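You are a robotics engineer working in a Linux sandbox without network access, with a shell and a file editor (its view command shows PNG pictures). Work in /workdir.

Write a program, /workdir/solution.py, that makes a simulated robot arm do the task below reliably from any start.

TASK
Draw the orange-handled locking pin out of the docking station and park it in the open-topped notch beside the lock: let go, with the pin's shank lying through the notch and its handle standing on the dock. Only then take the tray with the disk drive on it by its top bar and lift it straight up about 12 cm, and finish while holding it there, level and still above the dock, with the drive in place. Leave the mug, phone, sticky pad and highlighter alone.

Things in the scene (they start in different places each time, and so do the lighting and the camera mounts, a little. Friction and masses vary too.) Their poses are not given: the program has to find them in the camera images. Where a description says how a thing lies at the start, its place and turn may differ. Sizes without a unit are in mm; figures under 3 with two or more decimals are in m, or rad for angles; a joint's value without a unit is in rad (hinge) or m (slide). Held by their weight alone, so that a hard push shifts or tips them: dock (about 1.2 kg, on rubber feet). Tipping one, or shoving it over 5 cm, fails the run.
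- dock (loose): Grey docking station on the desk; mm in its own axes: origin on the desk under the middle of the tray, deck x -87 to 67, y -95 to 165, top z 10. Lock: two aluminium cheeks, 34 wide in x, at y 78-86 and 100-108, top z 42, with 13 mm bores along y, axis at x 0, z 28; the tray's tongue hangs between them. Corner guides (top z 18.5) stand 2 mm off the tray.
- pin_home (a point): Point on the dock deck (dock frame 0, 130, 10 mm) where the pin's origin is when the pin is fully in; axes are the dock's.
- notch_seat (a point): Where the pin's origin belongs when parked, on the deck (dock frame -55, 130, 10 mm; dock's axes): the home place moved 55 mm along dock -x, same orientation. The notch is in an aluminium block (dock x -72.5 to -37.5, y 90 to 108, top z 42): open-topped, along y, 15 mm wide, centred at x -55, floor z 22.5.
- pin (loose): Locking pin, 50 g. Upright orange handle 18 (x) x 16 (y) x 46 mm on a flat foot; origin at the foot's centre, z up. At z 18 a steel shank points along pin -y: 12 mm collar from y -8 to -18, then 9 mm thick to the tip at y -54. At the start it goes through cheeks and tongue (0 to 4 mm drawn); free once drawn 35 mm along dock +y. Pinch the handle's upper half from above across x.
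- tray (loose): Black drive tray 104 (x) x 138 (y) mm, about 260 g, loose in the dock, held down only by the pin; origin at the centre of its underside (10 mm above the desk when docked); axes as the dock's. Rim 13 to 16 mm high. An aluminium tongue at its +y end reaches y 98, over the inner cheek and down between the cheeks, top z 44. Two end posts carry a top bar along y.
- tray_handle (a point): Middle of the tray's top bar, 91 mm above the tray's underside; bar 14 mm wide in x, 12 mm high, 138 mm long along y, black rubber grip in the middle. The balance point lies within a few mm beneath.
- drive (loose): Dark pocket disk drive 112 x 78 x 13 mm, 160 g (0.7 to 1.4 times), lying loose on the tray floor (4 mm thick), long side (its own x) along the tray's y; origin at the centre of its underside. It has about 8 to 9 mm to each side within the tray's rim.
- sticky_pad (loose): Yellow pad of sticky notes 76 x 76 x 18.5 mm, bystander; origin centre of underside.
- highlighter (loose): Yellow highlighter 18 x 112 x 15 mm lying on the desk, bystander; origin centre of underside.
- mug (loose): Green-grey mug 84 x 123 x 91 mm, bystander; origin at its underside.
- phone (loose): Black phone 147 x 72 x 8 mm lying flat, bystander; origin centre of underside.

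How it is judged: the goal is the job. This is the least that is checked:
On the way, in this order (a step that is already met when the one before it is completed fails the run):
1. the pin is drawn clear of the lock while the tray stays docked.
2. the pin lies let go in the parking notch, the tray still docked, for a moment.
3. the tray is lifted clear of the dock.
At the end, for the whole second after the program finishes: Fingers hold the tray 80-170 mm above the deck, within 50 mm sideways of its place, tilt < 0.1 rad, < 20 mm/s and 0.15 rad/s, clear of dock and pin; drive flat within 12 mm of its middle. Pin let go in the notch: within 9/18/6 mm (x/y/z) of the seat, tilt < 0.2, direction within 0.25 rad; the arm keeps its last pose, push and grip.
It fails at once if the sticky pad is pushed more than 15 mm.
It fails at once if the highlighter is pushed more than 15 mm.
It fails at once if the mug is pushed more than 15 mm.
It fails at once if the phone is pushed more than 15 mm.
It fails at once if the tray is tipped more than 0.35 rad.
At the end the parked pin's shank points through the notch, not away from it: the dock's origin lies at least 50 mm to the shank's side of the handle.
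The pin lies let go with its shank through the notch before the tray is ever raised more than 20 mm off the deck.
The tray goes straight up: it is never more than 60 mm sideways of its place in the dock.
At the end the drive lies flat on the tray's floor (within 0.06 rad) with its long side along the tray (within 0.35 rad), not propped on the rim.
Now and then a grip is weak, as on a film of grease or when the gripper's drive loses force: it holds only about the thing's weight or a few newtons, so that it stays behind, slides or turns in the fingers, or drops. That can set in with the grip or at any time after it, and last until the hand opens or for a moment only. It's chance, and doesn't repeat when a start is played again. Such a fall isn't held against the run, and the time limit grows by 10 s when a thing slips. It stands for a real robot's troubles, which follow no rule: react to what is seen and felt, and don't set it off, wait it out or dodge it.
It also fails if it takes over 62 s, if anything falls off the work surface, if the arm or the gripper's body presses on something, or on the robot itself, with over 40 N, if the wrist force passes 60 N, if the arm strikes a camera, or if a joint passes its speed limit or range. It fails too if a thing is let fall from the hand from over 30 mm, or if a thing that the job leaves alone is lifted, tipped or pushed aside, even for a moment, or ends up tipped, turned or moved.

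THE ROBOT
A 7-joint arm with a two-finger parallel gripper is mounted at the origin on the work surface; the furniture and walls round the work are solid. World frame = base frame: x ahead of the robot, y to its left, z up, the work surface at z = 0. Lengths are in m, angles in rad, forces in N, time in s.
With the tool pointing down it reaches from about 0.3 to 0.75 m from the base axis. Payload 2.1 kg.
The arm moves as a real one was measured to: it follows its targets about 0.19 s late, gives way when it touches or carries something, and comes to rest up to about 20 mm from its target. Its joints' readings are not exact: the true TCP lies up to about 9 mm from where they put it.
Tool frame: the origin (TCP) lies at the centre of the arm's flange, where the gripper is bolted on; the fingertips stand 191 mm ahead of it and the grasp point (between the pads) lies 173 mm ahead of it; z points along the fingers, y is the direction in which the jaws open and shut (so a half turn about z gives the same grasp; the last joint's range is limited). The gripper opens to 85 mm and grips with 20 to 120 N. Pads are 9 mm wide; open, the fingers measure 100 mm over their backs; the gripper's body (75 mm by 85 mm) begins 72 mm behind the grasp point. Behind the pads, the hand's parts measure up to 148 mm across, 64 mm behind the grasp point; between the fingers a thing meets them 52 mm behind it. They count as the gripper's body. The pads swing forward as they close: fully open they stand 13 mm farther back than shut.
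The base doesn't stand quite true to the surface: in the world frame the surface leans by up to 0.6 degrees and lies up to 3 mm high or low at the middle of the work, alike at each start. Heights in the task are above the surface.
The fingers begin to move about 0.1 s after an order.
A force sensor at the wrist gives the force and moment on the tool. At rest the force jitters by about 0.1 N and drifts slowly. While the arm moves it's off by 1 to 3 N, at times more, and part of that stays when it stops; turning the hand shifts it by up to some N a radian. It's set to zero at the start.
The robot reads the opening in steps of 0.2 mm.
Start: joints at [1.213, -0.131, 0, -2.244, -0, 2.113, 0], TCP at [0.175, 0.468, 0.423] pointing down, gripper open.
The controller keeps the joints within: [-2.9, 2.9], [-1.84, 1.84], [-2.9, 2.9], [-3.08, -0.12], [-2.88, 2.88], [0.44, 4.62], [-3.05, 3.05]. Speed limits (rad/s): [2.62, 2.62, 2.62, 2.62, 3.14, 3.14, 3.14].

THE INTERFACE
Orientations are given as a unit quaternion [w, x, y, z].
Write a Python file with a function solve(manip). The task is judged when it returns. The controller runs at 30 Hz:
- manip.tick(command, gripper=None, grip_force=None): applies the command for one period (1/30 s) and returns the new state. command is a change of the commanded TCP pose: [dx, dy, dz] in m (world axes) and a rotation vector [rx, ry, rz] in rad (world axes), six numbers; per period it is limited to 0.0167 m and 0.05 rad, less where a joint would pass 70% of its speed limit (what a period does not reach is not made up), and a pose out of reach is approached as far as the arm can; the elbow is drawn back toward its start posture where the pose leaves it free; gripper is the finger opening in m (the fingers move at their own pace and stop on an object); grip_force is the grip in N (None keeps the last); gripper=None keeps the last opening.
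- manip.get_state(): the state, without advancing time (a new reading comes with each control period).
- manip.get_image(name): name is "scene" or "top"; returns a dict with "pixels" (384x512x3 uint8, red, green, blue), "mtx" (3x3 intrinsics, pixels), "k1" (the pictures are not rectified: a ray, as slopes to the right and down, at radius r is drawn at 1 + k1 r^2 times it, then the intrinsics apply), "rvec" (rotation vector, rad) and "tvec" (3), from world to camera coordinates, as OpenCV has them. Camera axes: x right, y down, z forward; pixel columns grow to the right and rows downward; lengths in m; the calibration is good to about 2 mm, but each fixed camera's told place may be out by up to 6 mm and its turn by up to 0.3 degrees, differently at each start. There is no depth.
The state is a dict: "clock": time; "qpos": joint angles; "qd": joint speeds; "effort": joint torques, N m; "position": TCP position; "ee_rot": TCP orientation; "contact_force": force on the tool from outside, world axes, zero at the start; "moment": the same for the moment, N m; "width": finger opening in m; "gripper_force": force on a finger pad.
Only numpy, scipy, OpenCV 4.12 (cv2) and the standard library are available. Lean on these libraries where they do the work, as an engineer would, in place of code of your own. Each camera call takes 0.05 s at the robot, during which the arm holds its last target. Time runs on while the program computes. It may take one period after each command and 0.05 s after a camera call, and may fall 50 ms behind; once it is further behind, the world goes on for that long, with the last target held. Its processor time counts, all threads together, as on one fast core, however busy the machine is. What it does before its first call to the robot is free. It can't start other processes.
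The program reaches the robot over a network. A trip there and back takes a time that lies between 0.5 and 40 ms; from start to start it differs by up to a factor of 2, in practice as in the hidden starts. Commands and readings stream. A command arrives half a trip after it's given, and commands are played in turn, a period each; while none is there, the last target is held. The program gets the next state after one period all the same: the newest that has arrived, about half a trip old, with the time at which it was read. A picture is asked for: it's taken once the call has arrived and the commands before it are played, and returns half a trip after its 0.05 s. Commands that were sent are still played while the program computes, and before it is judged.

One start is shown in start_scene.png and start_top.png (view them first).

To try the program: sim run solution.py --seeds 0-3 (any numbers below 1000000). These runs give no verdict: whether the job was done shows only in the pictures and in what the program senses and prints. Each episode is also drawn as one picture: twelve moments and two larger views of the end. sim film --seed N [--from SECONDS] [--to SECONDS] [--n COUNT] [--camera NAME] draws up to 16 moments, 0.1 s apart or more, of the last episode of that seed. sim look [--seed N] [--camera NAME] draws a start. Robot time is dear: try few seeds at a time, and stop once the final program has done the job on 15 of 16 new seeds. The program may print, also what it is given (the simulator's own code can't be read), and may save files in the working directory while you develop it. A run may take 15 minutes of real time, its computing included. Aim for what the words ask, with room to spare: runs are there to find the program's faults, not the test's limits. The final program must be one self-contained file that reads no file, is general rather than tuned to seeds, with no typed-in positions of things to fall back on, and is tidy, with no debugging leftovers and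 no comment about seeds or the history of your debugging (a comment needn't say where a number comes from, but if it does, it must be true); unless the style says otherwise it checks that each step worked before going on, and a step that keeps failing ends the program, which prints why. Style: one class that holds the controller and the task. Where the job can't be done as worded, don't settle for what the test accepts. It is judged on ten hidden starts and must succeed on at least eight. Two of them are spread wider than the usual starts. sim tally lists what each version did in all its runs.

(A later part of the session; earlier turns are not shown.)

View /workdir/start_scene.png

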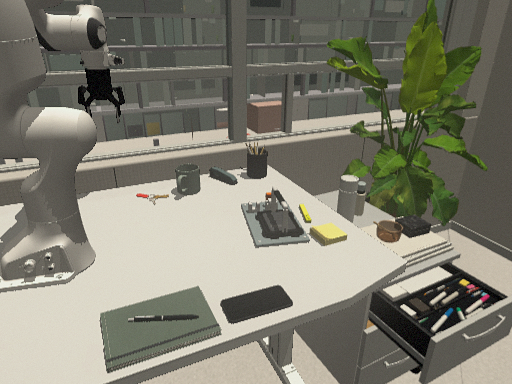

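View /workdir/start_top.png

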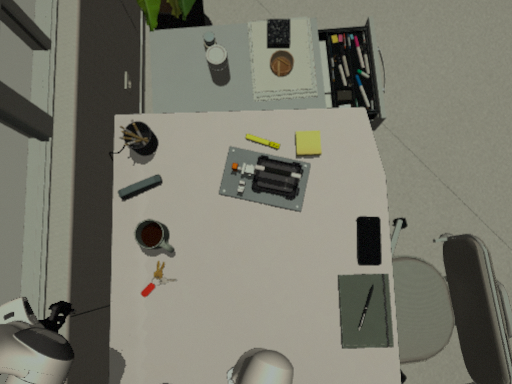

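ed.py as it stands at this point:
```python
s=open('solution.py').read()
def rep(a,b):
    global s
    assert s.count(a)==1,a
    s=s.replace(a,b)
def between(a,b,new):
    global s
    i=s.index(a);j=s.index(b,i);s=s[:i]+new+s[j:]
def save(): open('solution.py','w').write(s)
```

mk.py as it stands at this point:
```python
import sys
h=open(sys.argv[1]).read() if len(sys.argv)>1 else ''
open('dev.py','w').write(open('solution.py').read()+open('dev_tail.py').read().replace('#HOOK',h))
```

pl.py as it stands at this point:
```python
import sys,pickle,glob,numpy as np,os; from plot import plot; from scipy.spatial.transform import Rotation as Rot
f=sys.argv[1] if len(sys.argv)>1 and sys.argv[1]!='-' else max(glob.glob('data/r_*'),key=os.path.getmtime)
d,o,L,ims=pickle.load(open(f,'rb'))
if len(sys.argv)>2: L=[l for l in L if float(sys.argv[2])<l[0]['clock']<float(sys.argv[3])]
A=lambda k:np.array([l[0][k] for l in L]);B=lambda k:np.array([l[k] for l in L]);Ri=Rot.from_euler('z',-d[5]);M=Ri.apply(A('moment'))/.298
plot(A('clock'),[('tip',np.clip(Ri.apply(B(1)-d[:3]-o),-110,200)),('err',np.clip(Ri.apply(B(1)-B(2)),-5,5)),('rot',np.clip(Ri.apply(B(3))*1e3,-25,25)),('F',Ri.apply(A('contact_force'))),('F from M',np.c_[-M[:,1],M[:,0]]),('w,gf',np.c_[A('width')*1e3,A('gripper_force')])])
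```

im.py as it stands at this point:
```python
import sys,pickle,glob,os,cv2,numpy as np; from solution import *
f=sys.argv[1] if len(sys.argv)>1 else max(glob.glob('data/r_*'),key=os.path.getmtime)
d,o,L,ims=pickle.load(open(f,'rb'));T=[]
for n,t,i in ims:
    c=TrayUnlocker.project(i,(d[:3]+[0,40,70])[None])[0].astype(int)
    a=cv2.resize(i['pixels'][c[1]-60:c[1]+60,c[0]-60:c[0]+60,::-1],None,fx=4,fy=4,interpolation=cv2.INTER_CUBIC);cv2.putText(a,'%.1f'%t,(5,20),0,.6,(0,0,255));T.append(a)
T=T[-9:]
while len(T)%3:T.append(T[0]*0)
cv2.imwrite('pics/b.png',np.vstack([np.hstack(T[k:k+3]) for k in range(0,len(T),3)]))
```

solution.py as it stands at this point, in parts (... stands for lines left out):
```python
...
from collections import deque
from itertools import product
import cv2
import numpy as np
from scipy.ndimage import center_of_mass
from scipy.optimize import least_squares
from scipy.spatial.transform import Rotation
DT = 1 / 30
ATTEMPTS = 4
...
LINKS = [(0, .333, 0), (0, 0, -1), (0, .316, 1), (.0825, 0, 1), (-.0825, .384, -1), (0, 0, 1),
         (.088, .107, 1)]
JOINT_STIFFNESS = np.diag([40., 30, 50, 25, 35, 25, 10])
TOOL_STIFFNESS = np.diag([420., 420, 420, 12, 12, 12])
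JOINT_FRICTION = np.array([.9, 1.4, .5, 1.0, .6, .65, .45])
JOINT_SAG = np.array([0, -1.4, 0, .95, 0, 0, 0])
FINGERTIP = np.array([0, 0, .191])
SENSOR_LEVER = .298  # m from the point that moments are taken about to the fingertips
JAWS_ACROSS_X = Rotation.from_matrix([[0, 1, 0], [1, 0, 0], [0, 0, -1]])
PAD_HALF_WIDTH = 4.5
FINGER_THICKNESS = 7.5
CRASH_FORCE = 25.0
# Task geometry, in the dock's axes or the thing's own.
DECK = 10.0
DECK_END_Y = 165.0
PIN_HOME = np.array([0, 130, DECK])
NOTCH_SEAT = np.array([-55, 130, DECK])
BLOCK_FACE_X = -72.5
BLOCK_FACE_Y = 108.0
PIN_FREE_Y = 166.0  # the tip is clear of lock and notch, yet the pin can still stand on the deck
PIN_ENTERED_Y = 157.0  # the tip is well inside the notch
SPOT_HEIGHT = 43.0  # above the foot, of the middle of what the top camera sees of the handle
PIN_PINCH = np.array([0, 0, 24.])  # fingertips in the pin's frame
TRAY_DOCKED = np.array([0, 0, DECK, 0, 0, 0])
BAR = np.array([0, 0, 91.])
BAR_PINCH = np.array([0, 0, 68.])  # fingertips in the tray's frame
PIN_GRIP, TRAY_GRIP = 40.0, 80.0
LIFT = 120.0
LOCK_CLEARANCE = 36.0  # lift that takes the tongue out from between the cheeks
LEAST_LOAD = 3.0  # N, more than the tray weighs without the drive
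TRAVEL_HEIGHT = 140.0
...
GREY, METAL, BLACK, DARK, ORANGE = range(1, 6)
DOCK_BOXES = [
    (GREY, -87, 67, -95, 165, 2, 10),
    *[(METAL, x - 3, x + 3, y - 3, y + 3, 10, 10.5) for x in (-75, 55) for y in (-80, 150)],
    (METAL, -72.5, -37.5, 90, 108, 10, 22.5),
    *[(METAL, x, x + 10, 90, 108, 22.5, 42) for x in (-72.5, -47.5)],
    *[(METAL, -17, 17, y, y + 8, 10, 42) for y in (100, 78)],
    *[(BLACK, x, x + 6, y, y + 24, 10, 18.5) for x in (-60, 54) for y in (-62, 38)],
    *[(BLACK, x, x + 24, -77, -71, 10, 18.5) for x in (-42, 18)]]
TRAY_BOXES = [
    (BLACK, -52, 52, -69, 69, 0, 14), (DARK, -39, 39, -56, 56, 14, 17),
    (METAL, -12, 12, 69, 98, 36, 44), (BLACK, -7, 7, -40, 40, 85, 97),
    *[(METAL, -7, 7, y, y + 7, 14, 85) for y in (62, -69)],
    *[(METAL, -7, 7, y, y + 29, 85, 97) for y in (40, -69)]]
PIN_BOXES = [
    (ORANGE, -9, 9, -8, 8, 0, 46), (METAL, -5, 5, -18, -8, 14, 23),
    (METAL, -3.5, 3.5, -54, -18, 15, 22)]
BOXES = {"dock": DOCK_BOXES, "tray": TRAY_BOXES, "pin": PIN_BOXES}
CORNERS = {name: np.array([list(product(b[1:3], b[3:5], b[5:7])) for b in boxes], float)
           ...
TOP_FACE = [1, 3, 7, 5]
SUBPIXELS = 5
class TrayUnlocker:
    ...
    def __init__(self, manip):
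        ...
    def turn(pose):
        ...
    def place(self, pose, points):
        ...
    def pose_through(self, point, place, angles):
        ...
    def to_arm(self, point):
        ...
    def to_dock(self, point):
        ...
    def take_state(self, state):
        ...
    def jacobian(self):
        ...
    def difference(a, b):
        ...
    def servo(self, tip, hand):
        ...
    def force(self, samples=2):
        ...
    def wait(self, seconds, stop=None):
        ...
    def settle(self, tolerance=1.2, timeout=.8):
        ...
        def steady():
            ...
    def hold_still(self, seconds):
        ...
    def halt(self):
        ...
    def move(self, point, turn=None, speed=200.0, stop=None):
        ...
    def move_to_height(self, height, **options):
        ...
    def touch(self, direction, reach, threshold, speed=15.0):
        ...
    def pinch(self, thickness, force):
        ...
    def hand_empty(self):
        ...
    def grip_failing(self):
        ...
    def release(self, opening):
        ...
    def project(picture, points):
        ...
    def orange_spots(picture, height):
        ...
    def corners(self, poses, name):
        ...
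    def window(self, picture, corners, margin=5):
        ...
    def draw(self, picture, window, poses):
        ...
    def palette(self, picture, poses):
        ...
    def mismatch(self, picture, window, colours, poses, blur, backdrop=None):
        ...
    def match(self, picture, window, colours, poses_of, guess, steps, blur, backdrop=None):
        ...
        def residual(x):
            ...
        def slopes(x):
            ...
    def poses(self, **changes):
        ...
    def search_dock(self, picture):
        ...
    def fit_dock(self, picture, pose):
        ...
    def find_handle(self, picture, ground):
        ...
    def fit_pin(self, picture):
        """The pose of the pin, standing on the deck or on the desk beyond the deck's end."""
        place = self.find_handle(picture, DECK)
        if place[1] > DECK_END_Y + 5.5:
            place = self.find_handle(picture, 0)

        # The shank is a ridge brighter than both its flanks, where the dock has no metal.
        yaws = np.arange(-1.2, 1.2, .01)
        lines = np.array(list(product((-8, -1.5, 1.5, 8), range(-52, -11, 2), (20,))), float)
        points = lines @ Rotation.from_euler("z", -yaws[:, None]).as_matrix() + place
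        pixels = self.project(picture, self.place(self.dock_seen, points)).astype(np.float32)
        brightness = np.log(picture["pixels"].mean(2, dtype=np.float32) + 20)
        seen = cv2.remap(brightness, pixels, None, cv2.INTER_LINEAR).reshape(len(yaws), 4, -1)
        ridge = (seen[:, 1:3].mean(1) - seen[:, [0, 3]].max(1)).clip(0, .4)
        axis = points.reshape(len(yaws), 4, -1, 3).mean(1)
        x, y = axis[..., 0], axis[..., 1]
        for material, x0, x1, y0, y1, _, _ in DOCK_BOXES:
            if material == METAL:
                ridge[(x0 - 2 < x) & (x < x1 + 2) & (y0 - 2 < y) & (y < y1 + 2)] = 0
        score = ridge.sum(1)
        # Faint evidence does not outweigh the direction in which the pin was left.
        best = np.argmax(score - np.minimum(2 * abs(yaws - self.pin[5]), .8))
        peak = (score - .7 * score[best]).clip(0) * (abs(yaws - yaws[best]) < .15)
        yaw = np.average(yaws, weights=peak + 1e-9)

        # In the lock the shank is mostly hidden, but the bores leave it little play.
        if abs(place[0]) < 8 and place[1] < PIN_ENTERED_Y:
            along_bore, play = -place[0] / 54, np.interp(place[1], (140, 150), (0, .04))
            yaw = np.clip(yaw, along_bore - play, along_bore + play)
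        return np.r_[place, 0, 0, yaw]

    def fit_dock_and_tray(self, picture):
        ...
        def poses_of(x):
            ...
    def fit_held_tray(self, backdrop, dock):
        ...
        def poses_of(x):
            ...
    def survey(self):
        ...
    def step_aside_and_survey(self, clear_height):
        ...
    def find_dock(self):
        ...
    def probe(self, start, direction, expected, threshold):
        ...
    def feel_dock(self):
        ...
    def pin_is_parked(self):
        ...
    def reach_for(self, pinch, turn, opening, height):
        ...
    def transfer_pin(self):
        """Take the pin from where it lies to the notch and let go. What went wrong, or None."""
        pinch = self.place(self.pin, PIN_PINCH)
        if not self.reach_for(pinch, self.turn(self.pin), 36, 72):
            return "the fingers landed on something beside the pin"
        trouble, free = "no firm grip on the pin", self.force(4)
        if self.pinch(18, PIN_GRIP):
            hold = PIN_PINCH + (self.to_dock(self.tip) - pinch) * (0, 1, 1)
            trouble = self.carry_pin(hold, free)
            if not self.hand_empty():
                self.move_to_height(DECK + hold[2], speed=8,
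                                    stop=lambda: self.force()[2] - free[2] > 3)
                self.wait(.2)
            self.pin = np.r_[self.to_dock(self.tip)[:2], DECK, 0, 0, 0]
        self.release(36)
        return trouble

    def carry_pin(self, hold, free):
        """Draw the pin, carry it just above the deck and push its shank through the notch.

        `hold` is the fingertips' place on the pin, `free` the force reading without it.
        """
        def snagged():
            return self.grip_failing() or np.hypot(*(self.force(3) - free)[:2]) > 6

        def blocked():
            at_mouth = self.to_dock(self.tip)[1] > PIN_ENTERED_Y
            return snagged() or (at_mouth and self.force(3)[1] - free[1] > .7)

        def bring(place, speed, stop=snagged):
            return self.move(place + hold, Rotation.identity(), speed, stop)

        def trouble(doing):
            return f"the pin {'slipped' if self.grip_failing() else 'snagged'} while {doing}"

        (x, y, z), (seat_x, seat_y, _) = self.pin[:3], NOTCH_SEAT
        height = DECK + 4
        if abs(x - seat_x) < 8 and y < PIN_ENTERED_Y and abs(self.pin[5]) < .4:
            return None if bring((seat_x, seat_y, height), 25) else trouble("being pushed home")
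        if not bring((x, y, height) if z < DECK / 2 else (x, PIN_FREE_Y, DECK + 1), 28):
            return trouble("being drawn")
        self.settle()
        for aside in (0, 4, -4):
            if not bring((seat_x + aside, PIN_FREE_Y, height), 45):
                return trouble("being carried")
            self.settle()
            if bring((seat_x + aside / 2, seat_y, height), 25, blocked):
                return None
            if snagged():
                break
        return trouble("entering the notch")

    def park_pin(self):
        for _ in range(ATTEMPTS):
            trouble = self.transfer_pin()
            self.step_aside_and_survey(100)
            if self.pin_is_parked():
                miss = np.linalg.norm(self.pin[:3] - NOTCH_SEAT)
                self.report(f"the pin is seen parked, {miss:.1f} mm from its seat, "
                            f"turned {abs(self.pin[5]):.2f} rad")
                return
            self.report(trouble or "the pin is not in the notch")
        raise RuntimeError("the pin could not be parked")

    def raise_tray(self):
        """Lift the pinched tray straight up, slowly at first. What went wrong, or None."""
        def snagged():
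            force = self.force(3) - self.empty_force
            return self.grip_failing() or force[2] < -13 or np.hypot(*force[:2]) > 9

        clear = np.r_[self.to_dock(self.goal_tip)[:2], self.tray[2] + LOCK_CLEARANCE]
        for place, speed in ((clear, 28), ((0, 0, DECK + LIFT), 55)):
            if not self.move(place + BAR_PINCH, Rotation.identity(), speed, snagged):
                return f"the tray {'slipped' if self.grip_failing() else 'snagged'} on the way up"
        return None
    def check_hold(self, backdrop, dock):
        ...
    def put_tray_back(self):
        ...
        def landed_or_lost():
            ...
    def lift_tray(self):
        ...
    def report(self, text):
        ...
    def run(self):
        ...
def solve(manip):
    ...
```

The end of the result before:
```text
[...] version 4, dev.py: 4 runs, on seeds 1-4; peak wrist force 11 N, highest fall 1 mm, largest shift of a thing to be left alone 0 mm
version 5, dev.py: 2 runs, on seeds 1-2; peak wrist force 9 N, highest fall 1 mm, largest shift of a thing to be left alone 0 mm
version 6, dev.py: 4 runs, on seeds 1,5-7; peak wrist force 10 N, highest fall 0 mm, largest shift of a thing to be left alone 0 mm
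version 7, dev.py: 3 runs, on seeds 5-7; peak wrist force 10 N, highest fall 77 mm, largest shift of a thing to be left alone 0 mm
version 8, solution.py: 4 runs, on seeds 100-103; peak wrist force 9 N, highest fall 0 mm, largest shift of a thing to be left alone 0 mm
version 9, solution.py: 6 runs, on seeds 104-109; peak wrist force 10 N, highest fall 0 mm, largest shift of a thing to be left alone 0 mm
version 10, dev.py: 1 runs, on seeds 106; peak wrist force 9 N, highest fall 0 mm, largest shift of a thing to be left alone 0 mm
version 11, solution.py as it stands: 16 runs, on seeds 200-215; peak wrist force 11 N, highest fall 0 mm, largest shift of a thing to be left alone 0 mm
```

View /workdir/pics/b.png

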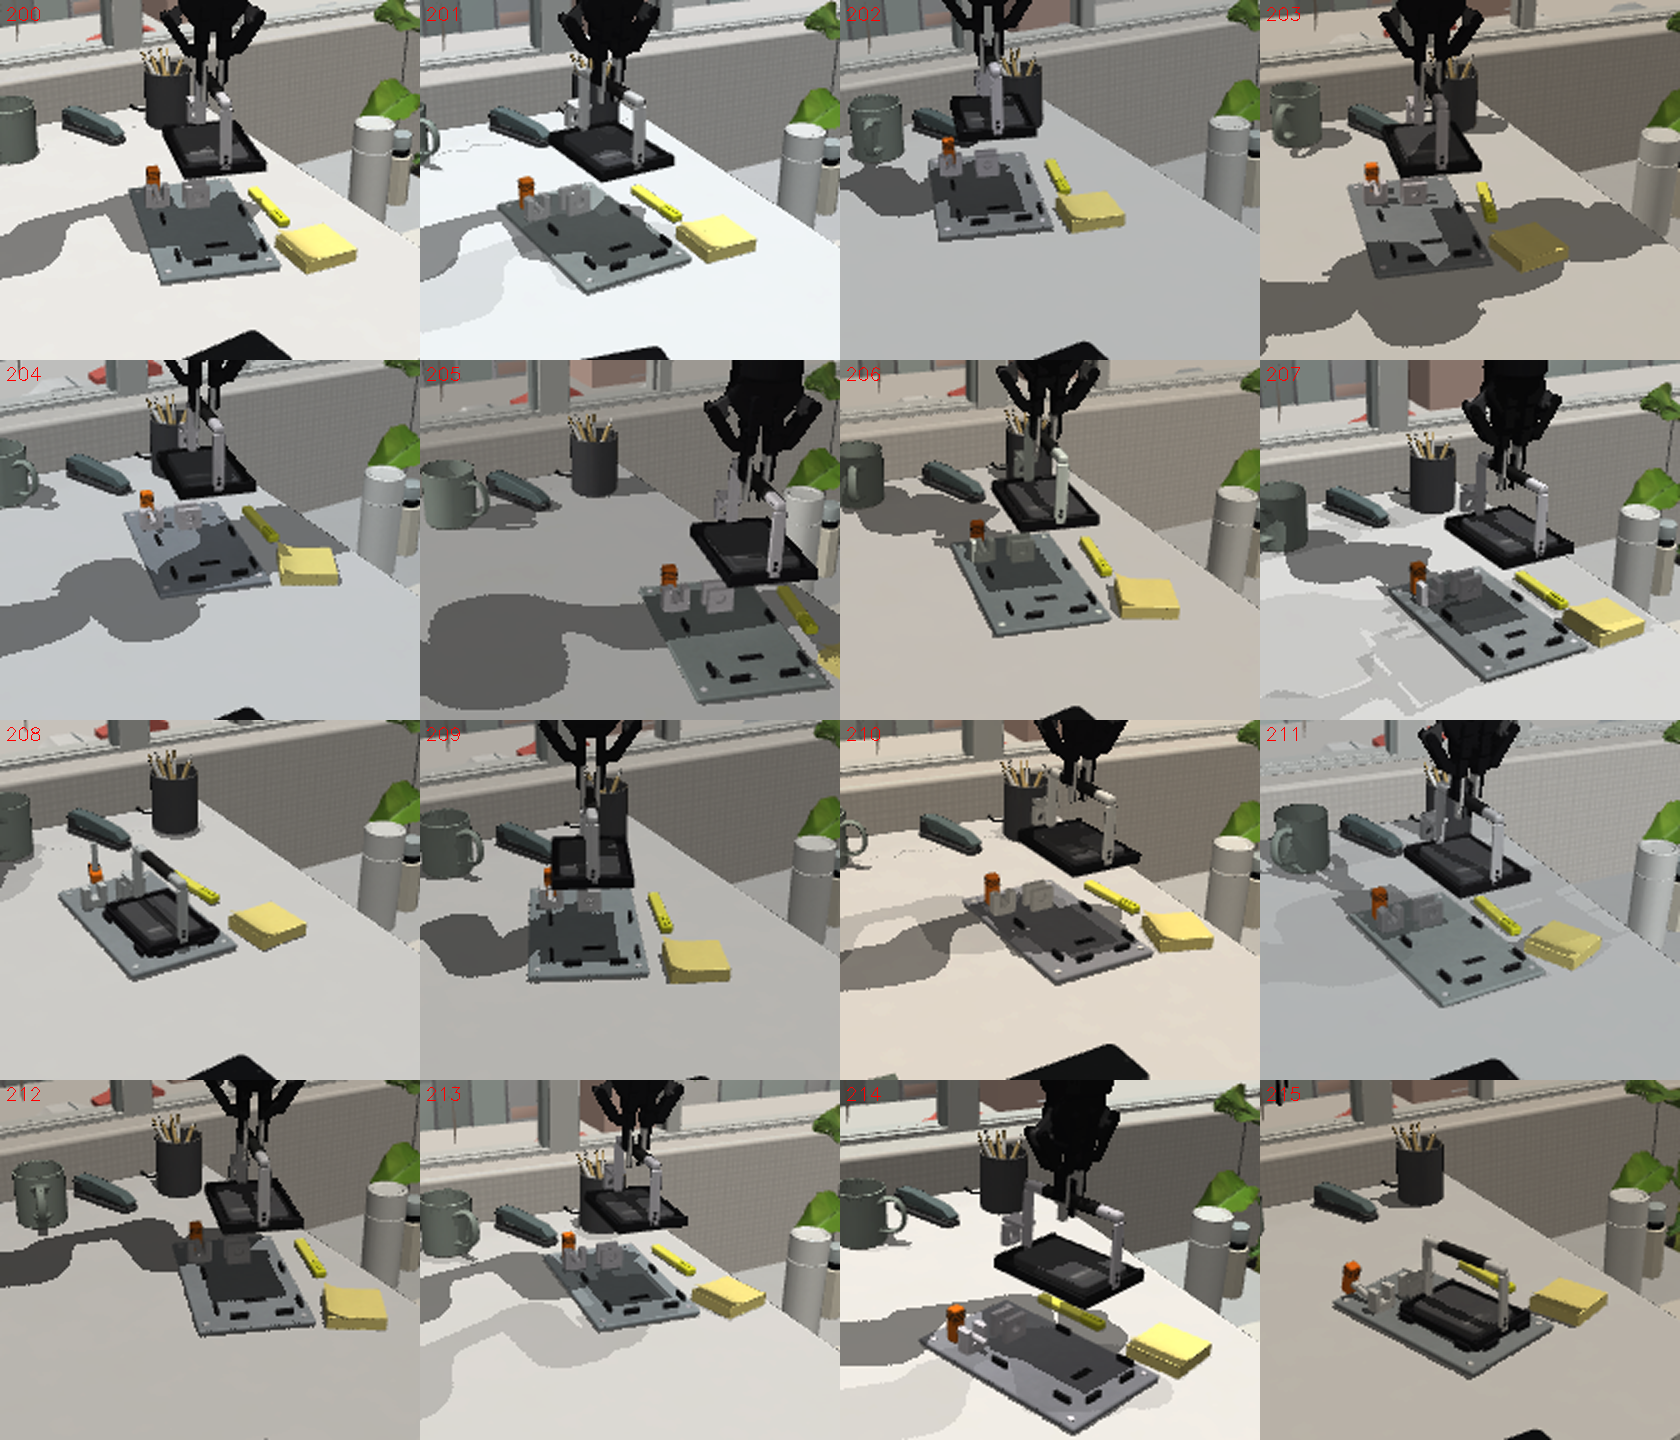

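```bash
cd /workdir; cat > zf.sh <<'E'
# zf.sh seed cam out x0 y0 x1 y1 t...
s=$1;c=$2;o=$3;r="$4 $5 $6 $7";shift 7;i=0;rm -f /tmp/z_*.png
for t in "$@"; do f=$(sim film --seed $s --from $t --to $(python3 -c "print($t+.1)") --n 2 --camera $c | grep -o '/workdir.*png'); cp $f /tmp/z_$(printf %02d $i).png; i=$((i+1)); done
python3 - $o $r <<'P'
import sys,glob,cv2,numpy as np
r=list(map(float,sys.argv[2:]));T=[]
for f in sorted(glob.glob('/tmp/z_*')):
    a=cv2.imread(f);h=a.shape[0];w=h*4//3;print(a.shape)
    for k in(0,1): T.append(cv2.resize(a[int(r[1]*h):int(r[3]*h),k*w+int(r[0]*w):k*w+int(r[2]*w)],(300,300),interpolation=cv2.INTER_CUBIC))
while len(T)%6:T.append(T[0]*0)
cv2.imwrite(sys.argv[1],np.vstack([np.hstack(T[k:k+6]) for k in range(0,len(T),6)]))
P
E
bash zf.sh 208 scene pics/a.png .37 .38 .49 .54 16.1 16.3 16.5 16.7 16.9 17.1 17.3 17.5 17.7 |tail -1;  bash zf.sh 215 scene pics/b.png .37 .38 .49 .54 17.5 17.7 17.9 18.1 18.3 18.5 18.7 19.5 30|tail -1
```

View /workdir/pics/a.png

View /workdir/pics/b.png

```text
(450, 1200, 3)
(450, 1200, 3)
```

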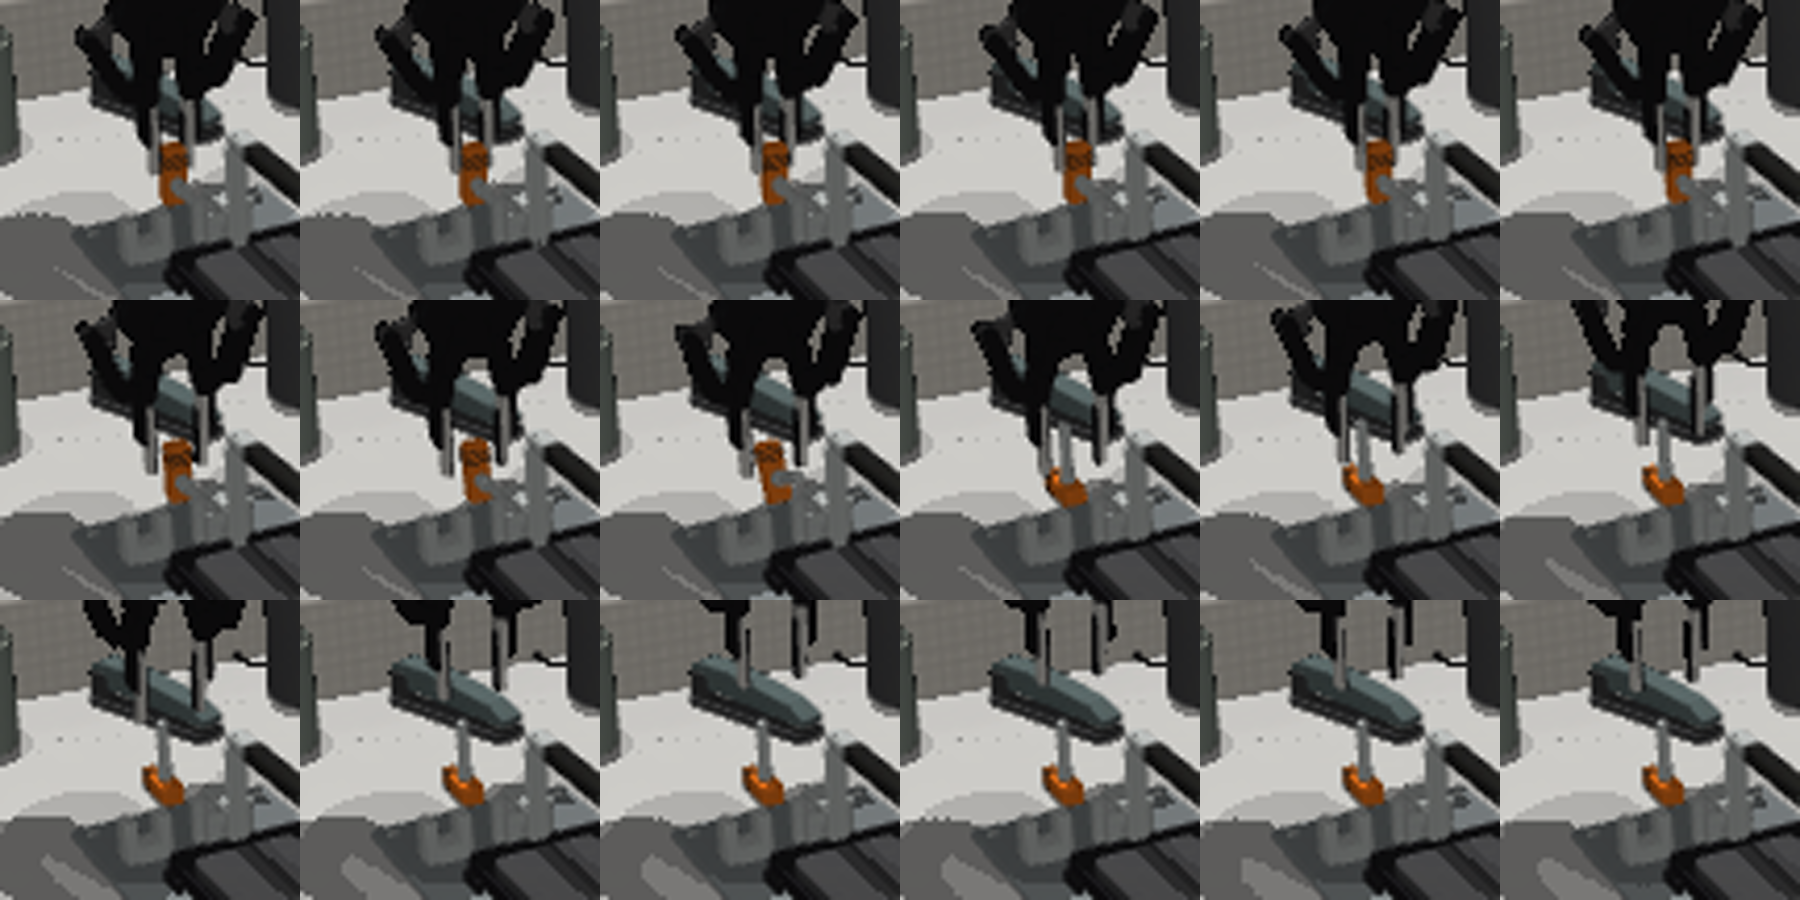

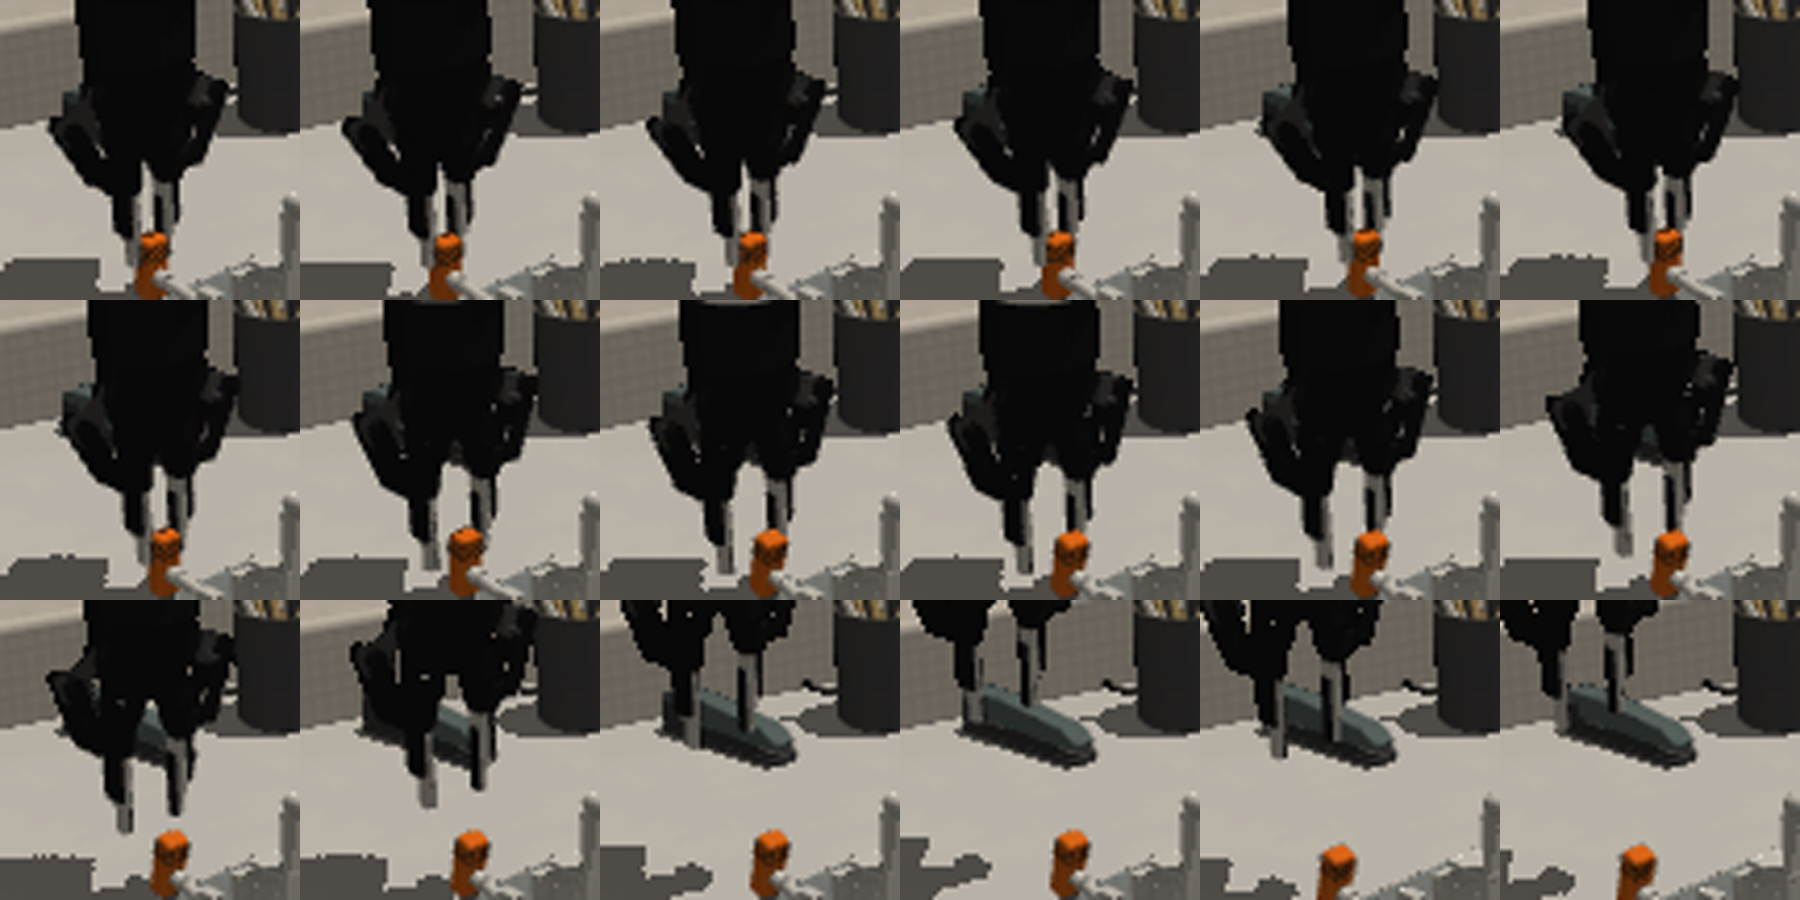

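```bash
cd /workdir; cat > e9.py <<'E'
from ed import *
rep("PIN_ENTERED_Y = 157.0  # the tip is well inside the notch\n","""PIN_ENTERED_Y = 148.0  # the tip is inside lock or notch, so the pin cannot be resting on its nose
LOW_ENTRY, HIGH_ENTRY = 4.0, 17.0  # lifts that clear the notch's floor, upright and nose down
""")
rep("""        if place[1] > DECK_END_Y + 5.5:
""","""        if place[1] > DECK_END_Y + 22:
            raise RuntimeError("the pin has fallen over behind the dock")
        if place[1] > DECK_END_Y + 5.5:
""")
rep("""            along_bore, play = -place[0] / 54, np.interp(place[1], (140, 150), (0, .04))
""","""            along_bore, play = -place[0] / 54, np.interp(place[1], (138, PIN_ENTERED_Y), (0, .04))
""")
rep("""speed=8,
                                    stop=lambda: self.force()[2] - free[2] > 3)""","""speed=11,
                                    stop=lambda: self.force(3)[2] - free[2] > 3.5)""")
between("    def carry_pin(","    def park_pin",'''    def carry_pin(self, hold, free):
        """Draw the pin, slide it across and put its shank through the notch.

        `hold` is the fingertips' place on the pin, `free` the force reading without it.
        """
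        def lost_or_jammed():
            return self.hand_empty() or np.hypot(*(self.force(3) - free)[:2]) > 6

        def unsafe():
            return self.grip_failing() or lost_or_jammed()

        def blocked():
            at_mouth = self.to_dock(self.tip)[1] > PIN_ENTERED_Y
            return lost_or_jammed() or (at_mouth and self.force(3)[1] - free[1] > .7)

        def bring(place, speed, stop):
            return self.move(place + hold, Rotation.identity(), speed, stop)

        def trouble(doing):
            return f"the pin {'slipped' if self.grip_failing() else 'snagged'} while {doing}"

        (x, y, z), (seat_x, seat_y, _) = self.pin[:3], NOTCH_SEAT
        entries = [(0, LOW_ENTRY)] if y < PIN_ENTERED_Y else []
        entries += [(aside, HIGH_ENTRY) for aside in (0, 4, -4)]
        if z < DECK / 2:
            if not (bring((x, y, DECK + LOW_ENTRY), 28, unsafe)
                    and bring((x, PIN_FREE_Y, DECK + LOW_ENTRY), 28, lost_or_jammed)):
                return trouble("being lifted onto the deck")
            y = PIN_FREE_Y

        # The foot stays lightly pressed on the deck, which keeps the pin upright.
        if abs(x - seat_x) > 8 or abs(self.pin[5]) > .4:
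            y = PIN_FREE_Y
            if not bring((x, y, DECK - .5), 28, unsafe):
                return trouble("being drawn")
            if not bring((seat_x, y, DECK - .5), 45, unsafe):
                return trouble("sliding across")

        # Once lifted, the pin is safer let go in the notch than at the deck's edge.
        for aside, lift in entries:
            if not bring((seat_x + aside, y, DECK + lift), 35, lost_or_jammed):
                break
            self.settle(1.5)
            lean = 3 if lift == HIGH_ENTRY else 0  # a nose-down pin trails its foot
            if bring((seat_x + aside / 2, seat_y - lean, DECK + lift), 25, blocked):
                return None
            if self.hand_empty():
                break
            self.wait(.2)
            y = min(PIN_FREE_Y, self.to_dock(self.tip)[1] + 6)
        return trouble("entering the notch")

''')
save()
E
python3 e9.py
cat > h4.txt <<'E'
    done=False; phase=None
    def carry_pin(s,*a):
        s.phase='pin'; r=super().carry_pin(*a); s.phase=None; print('carry:',r); return r
    def take_state(s,st):
        super().take_state(st)
        if s.phase and not s.done:
            p=s.to_dock(s.tip)
            if (p[0]<-50 and s.to_dock(s.goal_tip)[2]>37) if s.dock_seen[5]>.15 else p[0]<-8:
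                s.done=True; s.opening=17.9; print('INJECT',st['clock'])
    def lift_tray(s): s.manip.get_image('scene')
E
python3 mk.py h4.txt; sim run dev.py --seeds 208,215 | tee o.txt; python3 pl.py $(grep -o 'data/r.*pkl' o.txt|tail -1) 13 35; cp pics/a.png pics/c.png; python3 pl.py $(grep -m1 -o 'data/r.*pkl' o.txt) 13 35
```

View /workdir/pics/c.png

```text
seed 208: ran (33.27 s, 0.88 s of it while the program computed)
  peaks (forces smoothed over 0.04 s; joint_speed as a share of its limit): {'wrist_N': 9.12, 'joint_speed': 0.37}
  printed:
    0.0 survey dock [517.15   9.95] 0.036 pin [ -0.27 129.87  10.     0.     0.     0.  ] tray [-0.05 -0.88 10.    0.    0.    0.  ] cpu 0.31
    offset [6.   4.11 3.22]
    INJECT 16.1667
    carry: the pin slipped while sliding across
    19.5 survey dock [517.13   9.87] 0.034 pin [-15.2  167.76  10.     0.     0.     0.04] tray [ 0.   -0.87 10.    0.    0.    0.  ] cpu 0.27
     19.5 s: the pin slipped while sliding across
    carry: None
    31.6 survey dock [517.23  10.04] 0.035 pin [-54.21 127.14  10.     0.     0.     0.02] tray [-0.07 -1.05 10.    0.    0.    0.  ] cpu 0.30
     31.6 s: the pin is seen parked, 3.0 mm from its seat, turned 0.02 rad
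     31.6 s: done: holding the tray above the dock
    /workdir/data/r_20095590.pkl
seed 215: ran (24.65 s, 0.71 s of it while the program computed)
  peaks (forces smoothed over 0.04 s; joint_speed as a share of its limit): {'wrist_N': 9.88, 'joint_speed': 0.43}
  printed:
    0.0 survey dock [541.9  -81.03] 0.275 pin [  0.25 130.16  10.     0.     0.    -0.  ] tray [-0.25  0.66 10.    0.    0.    0.  ] cpu 0.33
    offset [ 6.52 -0.39  2.49]
    INJECT 17.9333
    carry: None
    23.0 survey dock [541.97 -80.94] 0.274 pin [-55.12 129.7   10.     0.     0.     0.04] tray [-0.5   0.64 10.    0.    0.    0.  ] cpu 0.29
     23.0 s: the pin is seen parked, 0.3 mm from its seat, turned 0.04 rad
     23.0 s: done: holding the tray above the dock
    /workdir/data/r_20086853.pkl
seed 208 drawn, picture: /workdir/pics/film_48_208.png
seed 215 drawn, picture: /workdir/pics/film_48_215.png
2 run
```

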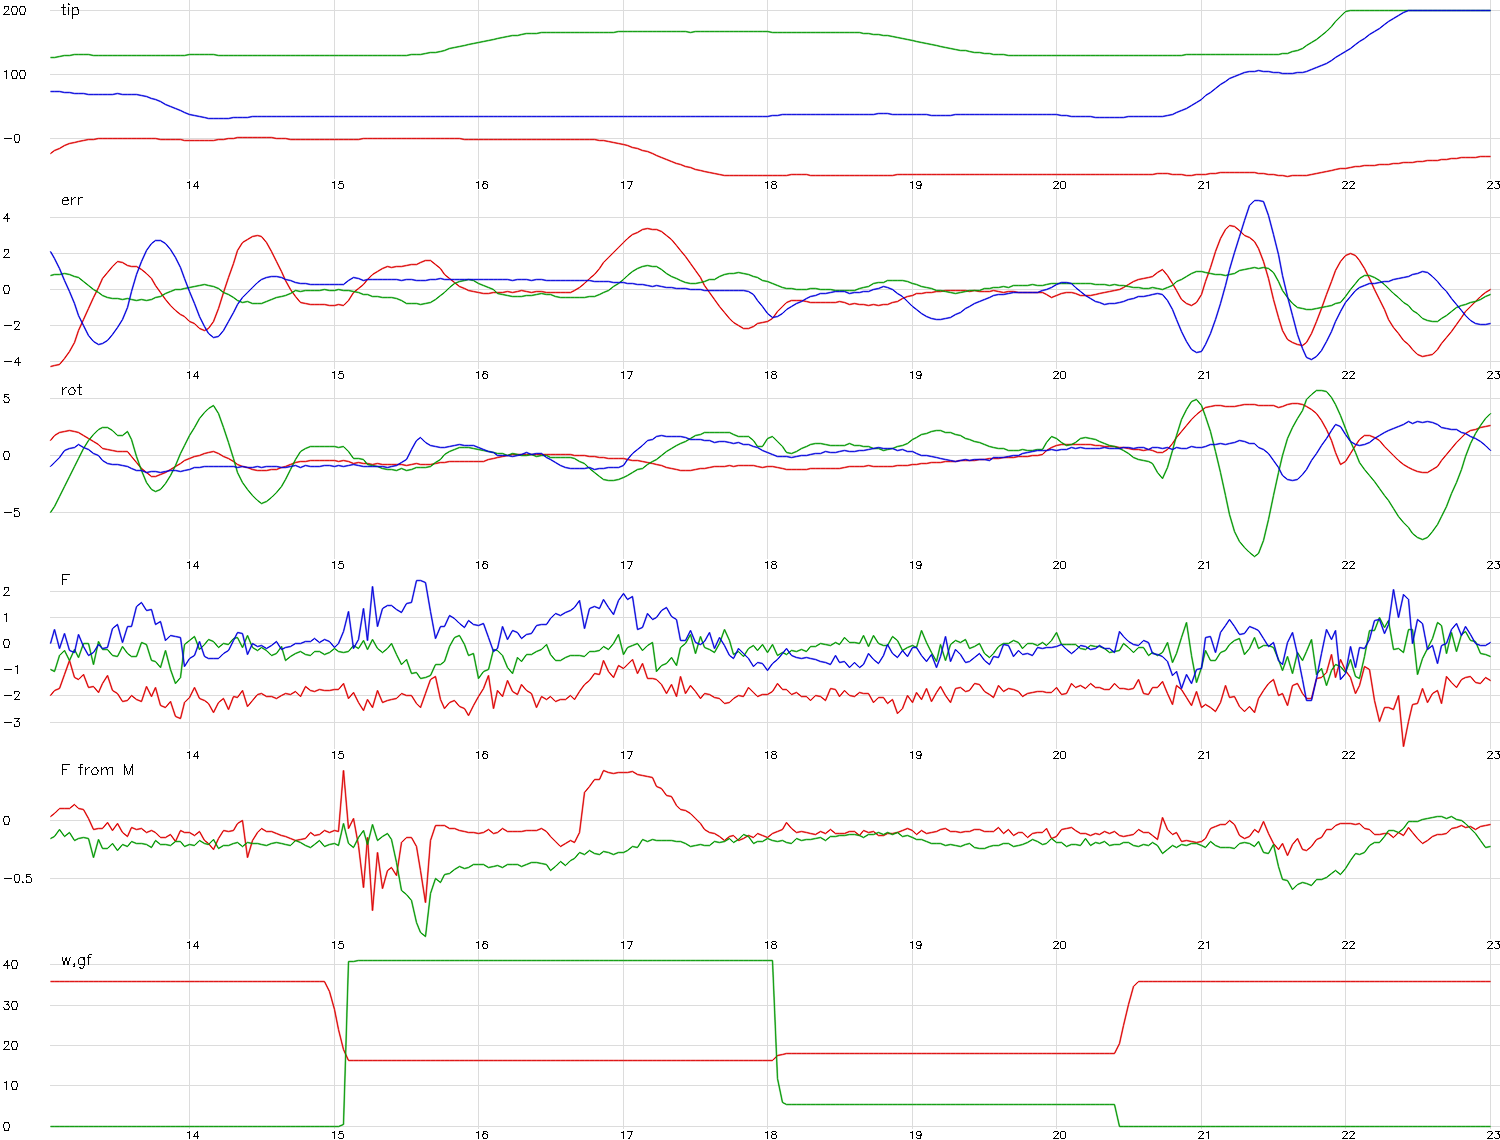

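```bash
cd /workdir; sed -i 's/^PIN_FREE_Y = 166.0/PIN_FREE_Y = 165.0/; s/bring((seat_x, y, DECK - .5), 45, unsafe)/bring((seat_x, y, DECK - 1), 38, unsafe)/' solution.py
cat > h5.txt <<'E'
    done=False; phase=None
    def carry_pin(s,hold,free):
        if not s.done and s.dock_seen[5]>.15:
            s.done=True
            s.move((0,165,10)+hold); s.move((-55,165,14)+hold); R=Rotation.from_euler('x',.28)
            s.move(R.apply(hold)+(-55,170,15),R,20); s.move(R.apply(hold)+(-55,170,12.3),R,5); s.wait(.4); s.release(30); s.grip_width=60
            return 'INJECT nose down'
        s.phase='pin'; r=super().carry_pin(hold,free); s.phase=None; print('carry:',r); return r
    def survey(s):
        TrayUnlocker.survey(s); print('pin',s.pin); s.manip.get_image('scene')
    def take_state(s,st):
        super().take_state(st)
        if s.phase and not s.done and s.to_dock(s.tip)[0]<-50 and s.to_dock(s.goal_tip)[2]>37:
            s.done=True; s.opening=18.2; print('INJECT',st['clock'])
    def lift_tray(s): pass
E
python3 mk.py h5.txt; sim run dev.py --seeds 208,215 | tee o.txt; python3 im.py $(grep -o 'data/r.*pkl' o.txt|tail -1); python3 pl.py $(grep -m1 -o 'data/r.*pkl' o.txt) 13 45
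```

View /workdir/pics/b.png

View /workdir/pics/a.png

```text
seed 208: ran (42.08 s, 1.08 s of it while the program computed)
  peaks (forces smoothed over 0.04 s; joint_speed as a share of its limit): {'wrist_N': 9.12, 'joint_speed': 0.37}
  printed:
    pin [ -0.11 129.77  10.     0.     0.     0.  ]
    offset [6.07 4.05 3.2 ]
    carry: the pin slipped while being drawn
    pin [ -1.5  129.85  10.     0.     0.     0.03]
     17.9 s: the pin slipped while being drawn
    carry: the pin slipped while being drawn
    pin [ -1.92 130.1   10.     0.     0.     0.04]
     25.3 s: the pin slipped while being drawn
    INJECT 32.1667
    carry: None
     40.5 s: giving up: the pin has fallen over behind the dock
    /workdir/data/r_20220361.pkl
seed 215: ran (50.58 s, 1.48 s of it while the program computed)
  peaks (forces smoothed over 0.04 s; joint_speed as a share of its limit): {'wrist_N': 9.85, 'joint_speed': 0.62}
  printed:
    pin [  0.31 130.15  10.     0.     0.    -0.01]
    offset [ 6.51 -0.39  2.5 ]
    pin [  0.78 131.23  10.     0.     0.    -0.01]
     20.8 s: INJECT nose down
    carry: the pin slipped while being drawn
    pin [  1.41 131.11  10.     0.     0.    -0.03]
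     28.0 s: the pin slipped while being drawn
    carry: the pin slipped while sliding across
    pin [-50.55 164.99  10.     0.     0.     0.02]
     37.6 s: the pin slipped while sliding across
    carry: None
    pin [-53.9  126.96  10.     0.     0.    -0.03]
     48.8 s: the pin is seen parked, 3.2 mm from its seat, turned 0.03 rad
     48.8 s: done: holding the tray above the dock
    /workdir/data/r_20241103.pkl
seed 208 drawn, picture: /workdir/pics/film_50_208.png
seed 215 drawn, picture: /workdir/pics/film_50_215.png
2 run
```

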